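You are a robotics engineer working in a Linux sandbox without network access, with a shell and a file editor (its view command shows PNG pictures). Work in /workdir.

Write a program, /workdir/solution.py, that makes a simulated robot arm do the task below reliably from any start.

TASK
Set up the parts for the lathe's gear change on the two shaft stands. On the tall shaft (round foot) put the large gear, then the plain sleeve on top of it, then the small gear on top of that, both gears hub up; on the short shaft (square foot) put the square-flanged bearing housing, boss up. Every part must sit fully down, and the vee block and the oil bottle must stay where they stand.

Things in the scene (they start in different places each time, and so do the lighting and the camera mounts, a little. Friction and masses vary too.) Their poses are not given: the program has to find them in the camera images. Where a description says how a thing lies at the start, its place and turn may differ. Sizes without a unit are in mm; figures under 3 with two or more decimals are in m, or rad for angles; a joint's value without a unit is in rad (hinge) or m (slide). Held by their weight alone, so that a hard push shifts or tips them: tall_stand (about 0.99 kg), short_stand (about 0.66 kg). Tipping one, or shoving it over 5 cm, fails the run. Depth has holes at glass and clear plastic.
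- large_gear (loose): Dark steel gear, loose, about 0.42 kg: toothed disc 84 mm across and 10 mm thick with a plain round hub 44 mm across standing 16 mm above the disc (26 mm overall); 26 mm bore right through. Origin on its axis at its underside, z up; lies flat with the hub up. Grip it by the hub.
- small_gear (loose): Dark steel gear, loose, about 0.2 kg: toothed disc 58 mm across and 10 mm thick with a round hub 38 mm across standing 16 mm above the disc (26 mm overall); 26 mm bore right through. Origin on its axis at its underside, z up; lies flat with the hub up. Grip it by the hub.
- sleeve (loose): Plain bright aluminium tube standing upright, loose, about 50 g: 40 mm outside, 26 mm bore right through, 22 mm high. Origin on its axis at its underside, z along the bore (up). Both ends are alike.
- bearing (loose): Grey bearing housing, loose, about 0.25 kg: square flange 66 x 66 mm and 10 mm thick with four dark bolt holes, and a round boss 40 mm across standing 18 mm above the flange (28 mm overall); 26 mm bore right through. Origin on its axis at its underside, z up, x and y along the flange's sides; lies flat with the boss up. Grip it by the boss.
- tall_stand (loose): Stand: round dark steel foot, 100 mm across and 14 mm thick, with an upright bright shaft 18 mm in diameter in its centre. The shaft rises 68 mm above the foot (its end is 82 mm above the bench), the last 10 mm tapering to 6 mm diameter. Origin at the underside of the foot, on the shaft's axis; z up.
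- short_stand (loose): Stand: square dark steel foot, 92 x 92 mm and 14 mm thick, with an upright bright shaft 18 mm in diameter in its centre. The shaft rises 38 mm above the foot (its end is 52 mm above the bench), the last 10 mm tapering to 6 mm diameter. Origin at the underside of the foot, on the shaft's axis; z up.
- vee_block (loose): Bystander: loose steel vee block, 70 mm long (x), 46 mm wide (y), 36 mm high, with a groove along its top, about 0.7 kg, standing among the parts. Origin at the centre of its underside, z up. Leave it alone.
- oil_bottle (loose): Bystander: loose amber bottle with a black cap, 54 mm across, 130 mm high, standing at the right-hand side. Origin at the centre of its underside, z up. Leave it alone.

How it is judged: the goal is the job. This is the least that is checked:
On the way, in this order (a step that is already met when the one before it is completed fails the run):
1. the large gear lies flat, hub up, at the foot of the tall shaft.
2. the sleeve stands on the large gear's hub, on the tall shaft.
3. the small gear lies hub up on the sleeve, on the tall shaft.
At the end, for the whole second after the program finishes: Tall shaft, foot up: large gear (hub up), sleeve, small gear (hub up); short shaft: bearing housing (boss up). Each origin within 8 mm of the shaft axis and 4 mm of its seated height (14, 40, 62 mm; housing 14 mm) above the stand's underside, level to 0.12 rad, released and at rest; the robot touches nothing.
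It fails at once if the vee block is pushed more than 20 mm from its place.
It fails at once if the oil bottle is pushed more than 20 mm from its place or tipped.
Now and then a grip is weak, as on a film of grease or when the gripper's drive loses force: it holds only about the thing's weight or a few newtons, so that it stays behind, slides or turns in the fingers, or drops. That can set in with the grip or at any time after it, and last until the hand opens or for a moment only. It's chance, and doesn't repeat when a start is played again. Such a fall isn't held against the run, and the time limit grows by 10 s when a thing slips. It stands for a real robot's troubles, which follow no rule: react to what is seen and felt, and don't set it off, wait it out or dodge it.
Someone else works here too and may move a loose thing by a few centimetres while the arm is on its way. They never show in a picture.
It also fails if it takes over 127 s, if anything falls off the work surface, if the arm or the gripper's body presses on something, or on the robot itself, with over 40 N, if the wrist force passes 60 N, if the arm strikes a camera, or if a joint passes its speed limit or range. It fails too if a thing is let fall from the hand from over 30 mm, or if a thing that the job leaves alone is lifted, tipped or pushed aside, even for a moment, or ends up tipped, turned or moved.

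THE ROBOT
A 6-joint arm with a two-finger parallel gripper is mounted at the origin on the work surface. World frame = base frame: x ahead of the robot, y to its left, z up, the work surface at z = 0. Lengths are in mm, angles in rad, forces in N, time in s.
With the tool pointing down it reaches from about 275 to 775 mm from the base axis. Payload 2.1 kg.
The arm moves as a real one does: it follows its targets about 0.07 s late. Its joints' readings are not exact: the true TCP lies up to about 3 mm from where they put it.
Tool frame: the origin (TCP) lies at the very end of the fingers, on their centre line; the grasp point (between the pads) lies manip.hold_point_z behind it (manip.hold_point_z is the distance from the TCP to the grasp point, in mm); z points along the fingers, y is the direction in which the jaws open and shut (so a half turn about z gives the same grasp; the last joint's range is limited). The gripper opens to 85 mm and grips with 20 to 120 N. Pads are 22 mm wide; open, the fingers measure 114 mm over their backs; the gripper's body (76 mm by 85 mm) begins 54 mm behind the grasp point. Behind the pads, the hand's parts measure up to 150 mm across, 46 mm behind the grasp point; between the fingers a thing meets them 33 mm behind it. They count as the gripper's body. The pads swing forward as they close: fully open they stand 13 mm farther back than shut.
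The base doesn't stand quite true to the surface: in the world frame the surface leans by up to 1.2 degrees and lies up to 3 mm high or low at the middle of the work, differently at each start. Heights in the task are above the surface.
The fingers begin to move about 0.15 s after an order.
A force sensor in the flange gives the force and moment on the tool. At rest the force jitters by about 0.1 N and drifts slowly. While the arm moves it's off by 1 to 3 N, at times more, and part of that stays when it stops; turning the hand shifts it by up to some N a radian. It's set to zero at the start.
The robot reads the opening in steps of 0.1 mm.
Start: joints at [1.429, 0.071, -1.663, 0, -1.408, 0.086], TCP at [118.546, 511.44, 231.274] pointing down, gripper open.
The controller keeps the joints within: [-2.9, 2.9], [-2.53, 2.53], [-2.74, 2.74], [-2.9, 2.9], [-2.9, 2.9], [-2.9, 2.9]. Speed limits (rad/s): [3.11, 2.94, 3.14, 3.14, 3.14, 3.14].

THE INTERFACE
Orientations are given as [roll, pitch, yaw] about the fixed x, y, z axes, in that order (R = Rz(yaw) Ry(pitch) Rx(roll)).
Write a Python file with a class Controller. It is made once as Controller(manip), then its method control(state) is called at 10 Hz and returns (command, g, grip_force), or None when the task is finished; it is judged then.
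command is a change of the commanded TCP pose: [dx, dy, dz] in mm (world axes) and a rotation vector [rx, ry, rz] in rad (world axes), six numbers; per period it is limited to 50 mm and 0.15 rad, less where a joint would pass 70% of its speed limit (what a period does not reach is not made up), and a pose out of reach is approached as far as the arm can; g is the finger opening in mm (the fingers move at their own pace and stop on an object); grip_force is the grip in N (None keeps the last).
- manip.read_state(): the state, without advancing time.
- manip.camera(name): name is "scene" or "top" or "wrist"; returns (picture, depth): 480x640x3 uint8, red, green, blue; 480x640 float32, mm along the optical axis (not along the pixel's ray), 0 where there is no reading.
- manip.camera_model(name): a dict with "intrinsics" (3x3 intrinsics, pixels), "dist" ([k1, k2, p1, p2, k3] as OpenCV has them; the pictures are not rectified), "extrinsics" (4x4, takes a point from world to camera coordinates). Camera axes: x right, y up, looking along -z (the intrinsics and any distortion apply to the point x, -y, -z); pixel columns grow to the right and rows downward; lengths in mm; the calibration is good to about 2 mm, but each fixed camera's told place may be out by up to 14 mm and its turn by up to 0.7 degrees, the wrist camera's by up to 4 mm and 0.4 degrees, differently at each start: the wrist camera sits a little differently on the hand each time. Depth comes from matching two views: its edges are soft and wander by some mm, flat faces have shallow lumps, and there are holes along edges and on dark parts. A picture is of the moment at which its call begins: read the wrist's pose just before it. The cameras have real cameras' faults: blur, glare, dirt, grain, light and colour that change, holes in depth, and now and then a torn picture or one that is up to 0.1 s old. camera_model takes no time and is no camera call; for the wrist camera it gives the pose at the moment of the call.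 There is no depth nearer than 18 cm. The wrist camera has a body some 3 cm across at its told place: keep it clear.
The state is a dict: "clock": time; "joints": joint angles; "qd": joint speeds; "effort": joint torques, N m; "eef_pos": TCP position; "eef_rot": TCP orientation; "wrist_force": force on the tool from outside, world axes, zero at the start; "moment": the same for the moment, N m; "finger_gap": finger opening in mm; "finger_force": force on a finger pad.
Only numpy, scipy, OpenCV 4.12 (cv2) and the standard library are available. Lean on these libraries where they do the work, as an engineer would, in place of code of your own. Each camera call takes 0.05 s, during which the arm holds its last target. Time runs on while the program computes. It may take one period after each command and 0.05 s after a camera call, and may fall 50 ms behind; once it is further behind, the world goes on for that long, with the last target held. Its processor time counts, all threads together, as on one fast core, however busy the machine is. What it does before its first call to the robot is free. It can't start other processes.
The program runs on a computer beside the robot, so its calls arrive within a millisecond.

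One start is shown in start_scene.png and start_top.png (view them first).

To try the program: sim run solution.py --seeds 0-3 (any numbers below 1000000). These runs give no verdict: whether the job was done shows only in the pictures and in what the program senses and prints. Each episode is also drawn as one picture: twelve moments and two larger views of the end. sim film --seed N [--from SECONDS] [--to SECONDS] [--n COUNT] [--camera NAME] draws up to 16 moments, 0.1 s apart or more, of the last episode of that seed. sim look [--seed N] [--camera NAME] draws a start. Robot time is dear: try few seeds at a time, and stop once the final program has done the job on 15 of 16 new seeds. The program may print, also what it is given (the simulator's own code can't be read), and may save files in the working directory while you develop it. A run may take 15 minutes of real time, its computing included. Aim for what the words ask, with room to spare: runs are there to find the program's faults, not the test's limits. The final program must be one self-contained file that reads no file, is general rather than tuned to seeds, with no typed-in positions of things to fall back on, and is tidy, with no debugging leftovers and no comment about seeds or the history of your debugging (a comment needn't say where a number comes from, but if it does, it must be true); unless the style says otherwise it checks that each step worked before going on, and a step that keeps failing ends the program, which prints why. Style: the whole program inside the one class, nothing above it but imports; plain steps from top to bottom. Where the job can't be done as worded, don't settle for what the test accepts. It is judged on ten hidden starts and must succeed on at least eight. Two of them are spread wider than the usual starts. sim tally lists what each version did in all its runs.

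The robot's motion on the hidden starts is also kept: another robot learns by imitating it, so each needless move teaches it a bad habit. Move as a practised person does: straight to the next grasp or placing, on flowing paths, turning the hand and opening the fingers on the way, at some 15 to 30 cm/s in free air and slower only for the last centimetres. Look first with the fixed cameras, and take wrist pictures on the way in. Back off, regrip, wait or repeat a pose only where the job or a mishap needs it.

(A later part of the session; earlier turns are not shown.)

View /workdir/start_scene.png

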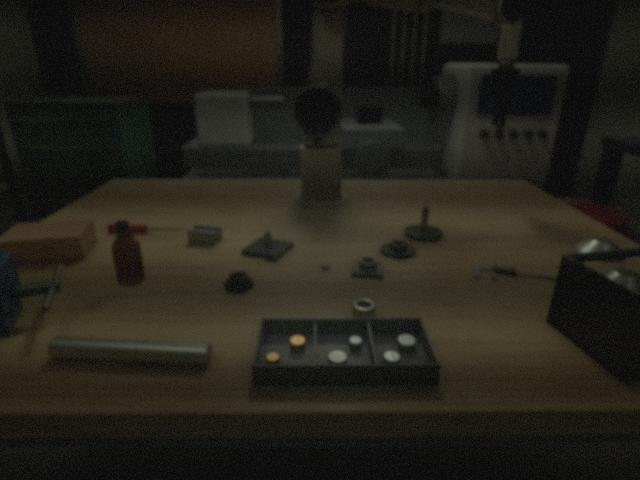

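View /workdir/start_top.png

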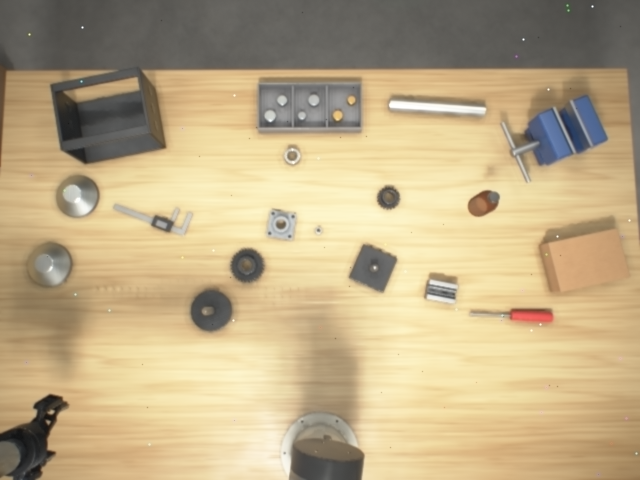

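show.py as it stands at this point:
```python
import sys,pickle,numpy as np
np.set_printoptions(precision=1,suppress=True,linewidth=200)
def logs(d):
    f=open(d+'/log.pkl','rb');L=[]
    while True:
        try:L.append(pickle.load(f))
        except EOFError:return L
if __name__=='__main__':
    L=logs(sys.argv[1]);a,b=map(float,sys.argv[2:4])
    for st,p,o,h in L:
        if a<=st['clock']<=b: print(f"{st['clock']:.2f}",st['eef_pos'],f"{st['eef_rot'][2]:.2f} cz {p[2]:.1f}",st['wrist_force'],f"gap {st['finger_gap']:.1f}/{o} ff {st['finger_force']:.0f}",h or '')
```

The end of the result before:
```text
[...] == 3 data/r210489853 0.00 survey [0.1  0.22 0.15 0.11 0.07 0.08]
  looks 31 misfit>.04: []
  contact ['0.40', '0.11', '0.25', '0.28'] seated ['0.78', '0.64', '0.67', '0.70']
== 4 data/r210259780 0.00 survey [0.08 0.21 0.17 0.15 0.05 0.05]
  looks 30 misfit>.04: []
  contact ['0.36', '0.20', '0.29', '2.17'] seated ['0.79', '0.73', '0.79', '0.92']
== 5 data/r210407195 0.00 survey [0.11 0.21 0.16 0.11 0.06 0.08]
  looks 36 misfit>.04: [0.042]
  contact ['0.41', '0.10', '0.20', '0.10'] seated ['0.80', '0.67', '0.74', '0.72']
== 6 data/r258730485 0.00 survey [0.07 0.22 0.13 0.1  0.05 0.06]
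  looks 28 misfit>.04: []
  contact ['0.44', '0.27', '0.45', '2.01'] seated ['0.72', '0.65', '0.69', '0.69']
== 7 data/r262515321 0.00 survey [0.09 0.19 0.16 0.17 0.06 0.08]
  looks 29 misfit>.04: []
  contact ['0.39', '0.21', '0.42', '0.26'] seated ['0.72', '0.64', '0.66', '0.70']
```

```bash
cd /workdir; head -12 data/r210486814/ev.txt; head -9 data/r210489853/ev.txt; python3 show.py data/r210486814 2.6 5.2; echo; tail -8 data/r210259780/ev.txt; python3 show.py data/r210259780 24 29; tail -22 data/r210407195/ev.txt; python3 show.py data/r210407195 23 29
```

```bash
cd /workdir; cat > ends.py <<'E'
import sys,glob,cv2,numpy as np,re
ims=[]
for s in sys.argv[1:]:
    f=max(glob.glob(f'pics/film_*_{s}.png'),key=lambda f:int(f.split('_')[1]));im=cv2.imread(f)
    a=np.hstack([im[675+60:675+400,60:460],cv2.resize(im[450+60:450+180,930:1170],(680,340))]);cv2.putText(a,s,(5,30),0,1,(0,0,255),2);ims.append(a)
ims+=[ims[0]*0]*(len(ims)%2)
cv2.imwrite('pics/ends.png',np.vstack([np.hstack(ims[i:i+2]) for i in range(0,len(ims),2)]))
E
python3 ends.py 2 3 4 5 6 7
```

View /workdir/pics/ends.png

```text
0.00 calib 0 [-3.94  1.41  0.89] -0.8150651
0.00 survey [0.1  0.26 0.15 0.1  0.06 0.09]
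3.38 sight 2 large gear tcp [457.21 -25.73 132.41] -> [506.85 -99.18  -0.75] yaw 0.00 mis 0.021 share 0.99
3.63 sight 3 large gear tcp [486.32 -68.63 101.2 ] -> [506.74 -99.94  -1.24] yaw 0.00 mis 0.017 share 0.97
3.78 sight 4 large gear tcp [496.86 -88.71  80.98] -> [ 506.8  -100.38   -1.49] yaw 0.00 mis 0.020 share 0.98
6.53 sight 5 tall stand tcp [644.64 196.53 116.07] -> [663.49 273.36   3.48] yaw 0.00 mis 0.024 share 0.91
6.68 sight 6 tall stand tcp [653.74 219.87 114.39] -> [663.25 273.56   3.41] yaw 0.00 mis 0.015 share 0.81
6.83 sight 7 tall stand tcp [661.17 242.36 114.64] -> [661.98 273.58   3.35] yaw 0.00 mis 0.030 share 0.58
6.98 sight 8 tall stand tcp [662.96 261.26 113.35] -> [661.96 273.77   3.37] yaw 0.00 mis 0.050 share 0.43
8.53 contact 8 0.6066048011826979 [-2.08 -1.67 12.55]
9.33 seated 9 2675 0.7345794392523365 [-3.44 -0.92 -0.27]
9.88 sight 10 sleeve tcp [594.52 255.82 105.81] -> [492.36 233.5    2.49] yaw 0.00 mis 0.011 share 0.98
0.00 calib 0 [-0.74  1.1  -1.71] -0.8329593
0.00 survey [0.1  0.22 0.15 0.11 0.07 0.08]
1.83 sight 2 large gear tcp [264.74 348.21 132.22] -> [301.43 328.37  -5.53] yaw 0.00 mis 0.017 share 0.93
2.08 sight 3 large gear tcp [295.17 317.79  99.35] -> [301.6  328.    -5.37] yaw 0.00 mis 0.017 share 0.96
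2.23 sight 4 large gear tcp [304.86 310.83  80.63] -> [301.58 327.63  -5.35] yaw 0.00 mis 0.018 share 0.95
2.38 sight 5 large gear tcp [305.9  314.9   63.45] -> [301.74 327.89  -5.33] yaw 0.00 mis 0.018 share 0.95
4.53 sight 6 tall stand tcp [397.71 185.05 109.49] -> [459.76 114.29  -3.83] yaw 0.00 mis 0.005 share 0.82
4.78 sight 7 tall stand tcp [425.88 148.36 108.96] -> [460.02 115.13  -3.74] yaw 0.00 mis 0.006 share 0.53
4.93 sight 8 tall stand tcp [440.33 132.47 106.65] -> [459.64 114.08  -3.74] yaw 0.00 mis 0.032 share 0.41
2.68 [362.2 125.1 230.8] 0.89 cz 220.1 [-1.9 -0.8 -0.2] gap 66.1/66 ff 0 
2.78 [376.2 103.6 226.6] 0.87 cz 205.5 [-0.8  0.2 -1.4] gap 66.1/66 ff 0 
2.88 [389.9  82.1 215.9] 0.84 cz 188.6 [-2.2  0.1  0.1] gap 66.1/66 ff 0 
2.98 [403.2  60.5 200.3] 0.82 cz 171.8 [-0.8 -1.   0.5] gap 66.1/66 ff 0 
3.08 [416.5  38.9 183.1] 0.79 cz 154.9 [-0.7 -0.5 -0.1] gap 66.1/66 ff 0 
3.18 [430.1  17.3 166.1] 0.77 cz 138.0 [-0.6 -1.6  0.5] gap 66.1/66 ff 0 
3.28 [443.6  -4.2 149.3] 0.74 cz 121.1 [-0.6 -1.2 -1. ] gap 66.1/66 ff 0 
3.38 [457.2 -25.7 132.4] 0.72 cz 104.5 [-1.6 -1.1  0.8] gap 66.1/66 ff 0 
3.53 [470.7 -48.  114.4] 0.69 cz 88.4 [-0.4  1.   1.1] gap 66.1/66 ff 0 
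3.63 [486.3 -68.6 101.2] 0.67 cz 72.2 [-1.3 -1.8  0.8] gap 66.1/66 ff 0 
3.78 [496.9 -88.7  81. ] 0.65 cz 56.7 [-3.   0.4  1. ] gap 66.1/66 ff 0 
3.93 [504.5 -98.2  66.1] 0.64 cz 44.5 [-0.6 -0.8  1.2] gap 66.1/66 ff 0 
4.03 [ 507.  -100.2   53.3] 0.64 cz 35.7 [ 0.4 -1.9 -0.5] gap 66.1/66 ff 0 
4.13 [ 506.6 -100.3   41.4] 0.64 cz 28.5 [-1.8 -1.7 -0.1] gap 66.1/66 ff 0 
4.23 [ 506.6 -100.3   33.3] 0.64 cz 21.3 [-1.5 -1.1  0.3] gap 66.1/66 ff 0 
4.33 [ 507.1 -100.4   26.6] 0.64 cz 15.1 [-0.2 -1.2  0.1] gap 66.1/66 ff 0 
4.43 [ 507.  -100.4   19.7] 0.64 cz 11.5 [-1.3 -1.2  0.1] gap 66.1/32 ff 0 
4.53 [ 506.6 -100.4   13.9] 0.64 cz 10.5 [-2.  -1.   0.5] gap 66.1/32 ff 0 
4.63 [ 506.5 -100.4   11.2] 0.64 cz 10.5 [-1.1 -1.2  0.1] gap 60.2/32 ff 0 
4.73 [ 506.7 -100.4   10.8] 0.64 cz 10.5 [-0.8 -1.   1.3] gap 45.5/32 ff 1 
4.83 [ 506.8 -100.4   11.1] 0.64 cz 12.9 [-4.3 -1.7  8.8] gap 42.9/32 ff 23 large gear
4.93 [ 506.8 -100.4   11.4] 0.64 cz 21.5 [-1.  -1.2 -4.9] gap 42.8/32 ff 25 large gear
5.03 [ 505.2 -100.2   14.6] 0.64 cz 36.3 [-2.2 -0.9 -7.1] gap 42.8/32 ff 25 large gear
5.13 [505.2 -99.3  25.6] 0.64 cz 53.6 [-2.2 -2.5 -6.6] gap 42.8/32 ff 25 large gear

24.14 sight 29 bearing tcp [493.51   8.5  110.92] -> [456.27  44.73   1.5 ] yaw -0.03 mis 0.008 share 0.98
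24.39 sight 30 bearing tcp [464.67  36.37  82.47] -> [456.49  45.1    1.56] yaw -0.06 mis 0.011 share 0.97
26.14 sight 31 short stand tcp [532.46  37.27  82.25] -> [634.62  24.36  -1.25] yaw 0.85 mis 0.006 share 0.89
26.39 sight 32 short stand tcp [582.65  31.54  83.31] -> [634.8   23.88  -1.35] yaw 0.85 mis 0.007 share 0.87
26.54 sight 33 short stand tcp [605.79  28.26  79.5 ] -> [634.53  23.6   -1.37] yaw 0.85 mis 0.006 share 0.65
26.69 sight 34 short stand tcp [624.92  26.36  79.29] -> [634.67  23.42  -1.39] yaw 0.85 mis 0.007 share 0.45
27.84 contact 34 2.17031742450256 [-3.32  0.58 19.23]
28.54 seated 35 2025 0.9219753086419753 [-0.92 -0.28  0.21]
24.04 [510.8  -7.3 125.9] 0.44 cz 101.6 [3.7 4.5 2.2] gap 62.1/62 ff 0 
24.14 [493.5   8.5 110.9] 0.44 cz 87.0 [1.6 4.4 0.3] gap 62.1/62 ff 0 
24.29 [477.1  25.4  97. ] 0.44 cz 72.1 [0.9 2.9 1.8] gap 62.1/62 ff 0 
24.39 [464.7  36.4  82.5] 0.44 cz 58.1 [-1.1  4.6 -0.6] gap 62.1/62 ff 0 
24.54 [459.1  43.7  68.2] 0.44 cz 47.1 [-0.7  4.8  1.4] gap 62.1/62 ff 0 
24.64 [458.1  44.7  55.2] 0.44 cz 38.9 [-0.9  4.5  0.2] gap 62.1/62 ff 0 
24.74 [456.8  44.5  43.2] 0.44 cz 31.8 [ 0.   4.3 -0.7] gap 62.1/62 ff 0 
24.84 [456.9  44.6  35.3] 0.44 cz 24.7 [-0.4  3.9  0.4] gap 62.1/62 ff 0 
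24.94 [457.2  44.8  28.9] 0.44 cz 18.6 [-0.6  3.5 -0. ] gap 62.1/62 ff 0 
25.04 [457.   44.9  22.4] 0.44 cz 15.0 [-0.2  3.2 -0.3] gap 62.1/28 ff 0 
25.14 [456.6  44.9  16.9] 0.44 cz 14.1 [-0.4  4.5  0.1] gap 62.1/28 ff 0 
25.24 [456.4  45.   14.3] 0.44 cz 14.1 [-0.6  4.2  0.1] gap 56.2/28 ff 0 
25.34 [456.6  45.1  14. ] 0.44 cz 14.1 [-0.8  4.1 -0.1] gap 41.3/28 ff 0 
25.44 [456.8  45.1  14.2] 0.44 cz 16.3 [-1.9  3.1  7.1] gap 39.0/28 ff 23 bearing
25.54 [456.7  45.1  14.5] 0.44 cz 24.6 [-0.3  3.7 -2.5] gap 39.0/28 ff 24 bearing
25.64 [455.1  44.8  17.9] 0.44 cz 38.9 [-0.6  4.2 -4. ] gap 39.0/28 ff 24 bearing
25.74 [456.3  45.   28.8] 0.44 cz 55.5 [-2.7  4.  -3.5] gap 39.0/28 ff 24 bearing
25.84 [464.6  44.9  46.1] 0.44 cz 69.7 [-2.1  3.2 -3.8] gap 39.0/28 ff 24 bearing
25.94 [482.3  43.4  64.1] 0.44 cz 78.0 [-0.8  3.  -1.8] gap 39.0/28 ff 24 bearing
26.04 [506.8  40.6  77. ] 0.44 cz 80.3 [ 0.8  3.9 -0.7] gap 39.0/28 ff 24 bearing
26.14 [532.5  37.3  82.3] 0.44 cz 80.3 [-0.4  5.6 -1.1] gap 39.0/28 ff 24 bearing
26.29 [556.2  33.6  80.8] 0.44 cz 80.0 [-4.4  4.5 -3.8] gap 39.0/28 ff 24 bearing
26.39 [582.7  31.5  83.3] 0.44 cz 79.2 [-1.6  4.3 -2.2] gap 39.0/28 ff 25 bearing
26.54 [605.8  28.3  79.5] 0.44 cz 78.4 [-3.5  4.  -3.6] gap 39.0/28 ff 24 bearing
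26.69 [624.9  26.4  79.3] 0.44 cz 76.5 [-0.9  4.3 -3.3] gap 38.2/28 ff 28 bearing
26.84 [634.   24.8  77.9] 0.44 cz 70.7 [-0.9  4.3 -2.5] gap 38.2/28 ff 28 bearing
26.94 [635.7  24.2  75.3] 0.44 cz 60.6 [-1.   4.2 -2.3] gap 38.2/28 ff 28 bearing
27.04 [636.7  24.1  68.7] 0.44 cz 50.1 [-0.4  4.4 -1.5] gap 38.2/28 ff 28 bearing
27.14 [635.9  23.9  57.6] 0.44 cz 42.7 [-1.6  5.5 -2.4] gap 38.2/28 ff 28 bearing
27.24 [634.9  23.7  46.8] 0.44 cz 38.3 [-1.1  4.3 -2.3] gap 38.2/28 ff 28 bearing
27.34 [634.7  23.6  40.1] 0.44 cz 35.1 [-0.   4.2 -2.6] gap 38.2/28 ff 28 bearing
27.44 [635.1  23.5  36.8] 0.44 cz 31.9 [-0.7  4.2 -2.5] gap 38.2/28 ff 28 bearing
27.54 [635.5  23.5  34.2] 0.44 cz 29.0 [-0.4  4.3 -1.7] gap 38.2/28 ff 28 bearing
27.64 [635.4  23.5  31.1] 0.44 cz 26.8 [-1.1  3.7 -2.2] gap 38.2/28 ff 28 bearing
27.74 [635.2  23.5  28.2] 0.44 cz 25.2 [-0.6  4.  -2. ] gap 38.2/28 ff 28 bearing
27.84 [635.4  23.4  27.3] 0.44 cz 27.3 [-4.   4.8 17. ] gap 38.2/62 ff 30 
27.94 [635.8  23.3  27.3] 0.44 cz 27.3 [-3.1  4.2 11.7] gap 38.2/62 ff 29 
28.04 [635.8  23.2  27.3] 0.44 cz 29.5 [-0.6  4.1  0.7] gap 44.0/62 ff 0 
28.14 [635.1  23.1  27.4] 0.44 cz 37.7 [-0.5  4.3 -0.2] gap 58.8/62 ff 0 
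28.24 [634.1  23.   30.7] 0.44 cz 51.8 [-0.8  4.4 -0.6] gap 62.1/62 ff 0 
28.34 [634.4  23.   41.6] 0.44 cz 68.1 [-0.2  2.9 -0.4] gap 62.1/62 ff 0 
28.44 [635.3  23.2  58.2] 0.44 cz 82.2 [ 0.4  5.4 -0.5] gap 62.1/62 ff 0 
28.54 [636.1  23.3  75.2] 0.44 cz 90.3 [-0.4  4.9 -0.3] gap 62.1/62 ff 0 
28.69 [636.1  23.4  87.3] 0.44 cz 92.6 [-0.7  3.5  0.3] gap 62.1/62 ff 0 
28.79 [635.4  23.3  91.2] 0.44 cz 92.6 [ 0.   4.2 -0.3] gap 62.1/62 ff 0 
18.04 sight 22 small gear tcp [502.29  77.27  97.12] -> [473.44  74.92  -1.07] yaw 0.00 mis 0.023 share 0.84
18.19 sight 23 small gear tcp [484.91  75.41  83.67] -> [473.45  75.12  -1.  ] yaw 0.00 mis 0.024 share 0.89
19.94 sight 24 tall stand tcp [520.17  81.54  94.3 ] -> [619.45  93.54  -0.99] yaw 0.00 mis 0.011 share 0.61
20.19 sight 25 tall stand tcp [568.66  87.02 112.13] -> [619.39  93.39  -1.22] yaw 0.00 mis 0.006 share 0.87
20.34 sight 26 tall stand tcp [590.96  89.2  110.14] -> [619.42  93.32  -1.36] yaw 0.00 mis 0.005 share 0.74
20.49 sight 27 tall stand tcp [608.85  91.26 109.5 ] -> [619.34  93.42  -1.42] yaw 0.00 mis 0.006 share 0.60
21.64 contact 27 0.20609870522396534 [-2.76  0.11 13.93]
22.34 seated 28 1995 0.7493734335839599 [-3.03 -0.69 -0.01]
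23.69 sight 29 bearing tcp [432.37 289.78 134.32] -> [373.82 343.19   3.54] yaw 0.29 mis 0.008 share 0.94
23.94 sight 30 bearing tcp [398.7  323.64 107.86] -> [374.04 343.74   3.58] yaw 0.32 mis 0.009 share 0.96
24.09 sight 31 bearing tcp [382.93 336.82  89.29] -> [374.22 343.91   3.58] yaw 0.29 mis 0.011 share 0.97
25.84 sight 32 bearing tcp [377.2  309.75  66.77] -> [372.95 340.45   3.64] yaw 0.23 mis 0.011 share 0.85
25.99 sight 33 bearing tcp [376.03 309.05  64.85] -> [372.86 340.5    3.63] yaw 0.26 mis 0.009 share 0.93
26.24 sight 34 bearing tcp [375.46 309.46  69.49] -> [372.99 340.5    3.64] yaw 0.23 mis 0.010 share 0.93
26.49 sight 35 bearing tcp [375.23 323.46  74.94] -> [372.96 340.64   3.59] yaw 0.26 mis 0.009 share 0.96
26.74 sight 36 bearing tcp [372.92 338.96  70.24] -> [373.06 340.77   3.54] yaw 0.26 mis 0.011 share 0.97
29.89 sight 37 short stand tcp [397.72 -82.42  77.77] -> [ 407.11 -183.84   -5.01] yaw 0.40 mis 0.013 share 0.97
30.20 sight 38 short stand tcp [ 402.67 -129.74   78.31] -> [ 406.52 -184.45   -5.11] yaw 0.40 mis 0.008 share 0.74
30.35 sight 39 short stand tcp [ 403.89 -155.54   76.35] -> [ 406.   -184.24   -5.14] yaw 0.43 mis 0.009 share 0.54
30.50 sight 40 short stand tcp [ 405.86 -173.78   75.53] -> [ 405.75 -184.79   -5.19] yaw 0.43 mis 0.012 share 0.41
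31.75 contact 40 0.10686304984461614 [-2.55  2.11 25.17]
32.45 seated 41 2795 0.7259391771019678 [-4.1  -0.63  0.06]
23.09 [534.9 180.9 139.3] -0.45 cz 138.6 [ 6.5 -4.7 -1.1] gap 62.1/62 ff 0 
23.19 [517.7 199.  139.2] -0.40 cz 138.6 [ 4.1 -1.4 -0.7] gap 62.1/62 ff 0 
23.29 [500.5 217.  139.2] -0.36 cz 138.6 [ 2.3 -2.5 -0.8] gap 62.1/62 ff 0 
23.39 [483.3 235.1 139.2] -0.32 cz 138.6 [ 6.1 -3.2  0.8] gap 62.1/62 ff 0 
23.49 [466.2 253.2 139.3] -0.27 cz 136.1 [ 4.8 -1.9  0.4] gap 62.1/62 ff 0 
23.59 [449.2 271.4 138.6] -0.23 cz 127.4 [ 2.3 -4.1 -0.2] gap 62.1/62 ff 0 
23.69 [432.4 289.8 134.3] -0.19 cz 112.4 [ 3.4 -3.  -0.7] gap 62.1/62 ff 0 
23.84 [415.1 308.3 123.4] -0.15 cz 95.0 [ 6.4 -3.3 -0.1] gap 62.1/62 ff 0 
23.94 [398.7 323.6 107.9] -0.11 cz 77.7 [ 3.8 -3.2  0.5] gap 62.1/62 ff 0 
24.09 [382.9 336.8  89.3] -0.07 cz 61.7 [ 5.5 -3.   1.2] gap 62.1/62 ff 0 
24.24 [376.  341.9  72.2] -0.06 cz 49.4 [ 4.3 -1.5  0.9] gap 62.1/62 ff 0 
24.34 [374.7 342.8  57.8] -0.06 cz 40.9 [ 3.8 -1.1  0.4] gap 62.1/62 ff 0 
24.44 [374.2 342.2  45.4] -0.06 cz 33.8 [ 5.  -1.4 -1.4] gap 62.1/62 ff 0 
24.54 [374.6 342.6  37.6] -0.06 cz 26.7 [ 4.5 -2.1 -0.4] gap 62.1/62 ff 0 
24.64 [374.9 343.1  31.2] -0.06 cz 20.6 [ 5.2 -2.1 -0.5] gap 62.1/62 ff 0 
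24.74 [374.7 343.4  24.6] -0.06 cz 17.1 [ 5.1 -2.1 -0.7] gap 62.1/28 ff 0 
24.84 [374.3 343.4  19.1] -0.06 cz 16.1 [ 5.  -2.7 -0.2] gap 62.1/28 ff 0 
24.94 [374.1 343.4  16.5] -0.06 cz 16.1 [ 5.  -2.2 -0. ] gap 56.2/28 ff 0 
25.04 [374.3 343.6  16.2] -0.06 cz 16.1 [ 4.5 -2.2  0. ] gap 41.3/28 ff 0 
25.14 [374.3 343.7  16.4] -0.06 cz 18.2 [ 5.2 -3.7  4.7] gap 38.3/28 ff 24 bearing
25.24 [374.3 343.7  16.6] -0.06 cz 25.6 [ 5.  -2.1 -2.3] gap 38.3/28 ff 24 bearing
25.34 [373.3 342.7  19.6] -0.06 cz 38.6 [ 4.7 -2.2 -2.7] gap 38.2/28 ff 24 bearing
25.44 [372.9 341.7  29.1] -0.06 cz 53.6 [ 5.  -2.1 -3.1] gap 37.2/28 ff 24 bearing
25.54 [374.3 336.7  44.6] -0.05 cz 61.3 [ 4.3 -0.5 -0. ] gap 28.0/62 ff 0 
25.64 [376.  324.6  58.7] -0.06 cz 64.5 [ 6.3 -1.8 -0.3] gap 28.0/62 ff 0 
25.74 [377.1 313.8  65.7] -0.06 cz 64.5 [ 4.4 -2.6  1.2] gap 33.9/62 ff 0 
25.84 [377.2 309.8  66.8] -0.06 cz 65.8 [ 5.  -2.5  0.1] gap 48.8/62 ff 0 
25.99 [376.  309.1  64.8] -0.06 cz 69.1 [ 4.9 -2.1 -0.2] gap 61.9/62 ff 0 
26.14 [375.2 308.5  65.6] -0.06 cz 72.3 [ 4.3 -1.9 -0. ] gap 62.1/62 ff 0 
26.24 [375.5 309.5  69.5] -0.06 cz 73.6 [ 4.9 -1.6 -0.7] gap 62.1/62 ff 0 
26.39 [375.8 314.3  73.7] -0.06 cz 73.6 [ 4.7 -3.2 -0.2] gap 62.1/62 ff 0 
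26.49 [375.2 323.5  74.9] -0.06 cz 72.1 [ 5.5 -1.9 -0.6] gap 62.1/62 ff 0 
26.64 [373.1 333.6  72.8] -0.06 cz 66.6 [ 4.9 -2.3 -0.6] gap 62.1/62 ff 0 
26.74 [372.9 339.   70.2] -0.06 cz 57.6 [ 4.7 -2.1  0.4] gap 62.1/62 ff 0 
26.89 [373.3 340.7  63.6] -0.06 cz 48.5 [ 4.8 -1.6  1.6] gap 62.1/62 ff 0 
26.99 [373.4 340.6  55.1] -0.06 cz 40.9 [ 5.3 -2.4  0.1] gap 62.1/62 ff 0 
27.09 [372.9 340.   45.4] -0.06 cz 33.8 [ 5.1 -2.2  0.2] gap 62.1/62 ff 0 
27.19 [373.  340.   37.8] -0.06 cz 26.7 [ 4.6 -1.7  0.6] gap 62.1/62 ff 0 
27.29 [373.3 340.2  31. ] -0.06 cz 20.6 [ 5.  -1.9  0.5] gap 62.1/62 ff 0 
27.39 [373.3 340.2  24.3] -0.06 cz 17.0 [ 4.4 -1.7 -0.4] gap 62.1/28 ff 0 
27.49 [373.1 340.1  18.9] -0.06 cz 16.0 [ 5.  -2.   0.3] gap 62.1/28 ff 0 
27.59 [373.1 340.1  16.4] -0.06 cz 16.0 [ 4.8 -2.3 -0.3] gap 56.2/28 ff 0 
27.69 [373.3 340.3  16.1] -0.06 cz 16.0 [ 4.7 -2.2  0.1] gap 41.3/28 ff 0 
27.79 [373.3 340.4  16.3] -0.06 cz 18.1 [ 5.2 -3.3  4.1] gap 38.3/28 ff 25 bearing
27.89 [373.3 340.4  16.5] -0.06 cz 25.6 [ 5.  -1.4 -2.2] gap 38.3/28 ff 24 bearing
27.99 [372.2 339.4  19.5] -0.06 cz 38.6 [ 5.  -2.3 -2.5] gap 38.3/28 ff 24 bearing
28.09 [371.8 338.5  29.1] -0.06 cz 53.6 [ 4.1 -1.7 -2.5] gap 38.3/28 ff 24 bearing
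28.19 [373.2 333.5  44.5] -0.05 cz 66.5 [ 4.3  0.4 -1.5] gap 38.3/28 ff 24 bearing
28.29 [374.5 318.2  59.6] -0.05 cz 74.0 [ 5.2 -0.6 -2.4] gap 38.3/28 ff 24 bearing
28.39 [376.3 295.2  71.3] -0.05 cz 76.1 [ 5.8 -1.4 -2. ] gap 38.3/28 ff 24 bearing
28.49 [378.3 269.8  77.5] -0.05 cz 76.1 [ 4.  -0.5 -2.4] gap 38.3/28 ff 24 bearing
28.59 [379.8 244.3  78.5] -0.06 cz 76.1 [ 4.3 -1.7 -2.8] gap 38.3/28 ff 24 bearing
28.69 [381. 219.  78.] -0.06 cz 76.1 [ 2.7 -2.  -3.2] gap 38.3/28 ff 24 bearing
28.79 [382.4 193.8  77.8] -0.06 cz 76.1 [ 2.6 -1.8 -1.8] gap 38.3/28 ff 24 bearing
28.89 [383.9 168.7  77.8] -0.06 cz 76.1 [ 4.  -2.4 -2.9] gap 38.3/28 ff 24 bearing
28.99 [385.4 143.6  77.8] -0.06 cz 76.1 [ 4.9 -1.8 -3.1] gap 38.3/28 ff 24 bearing
```

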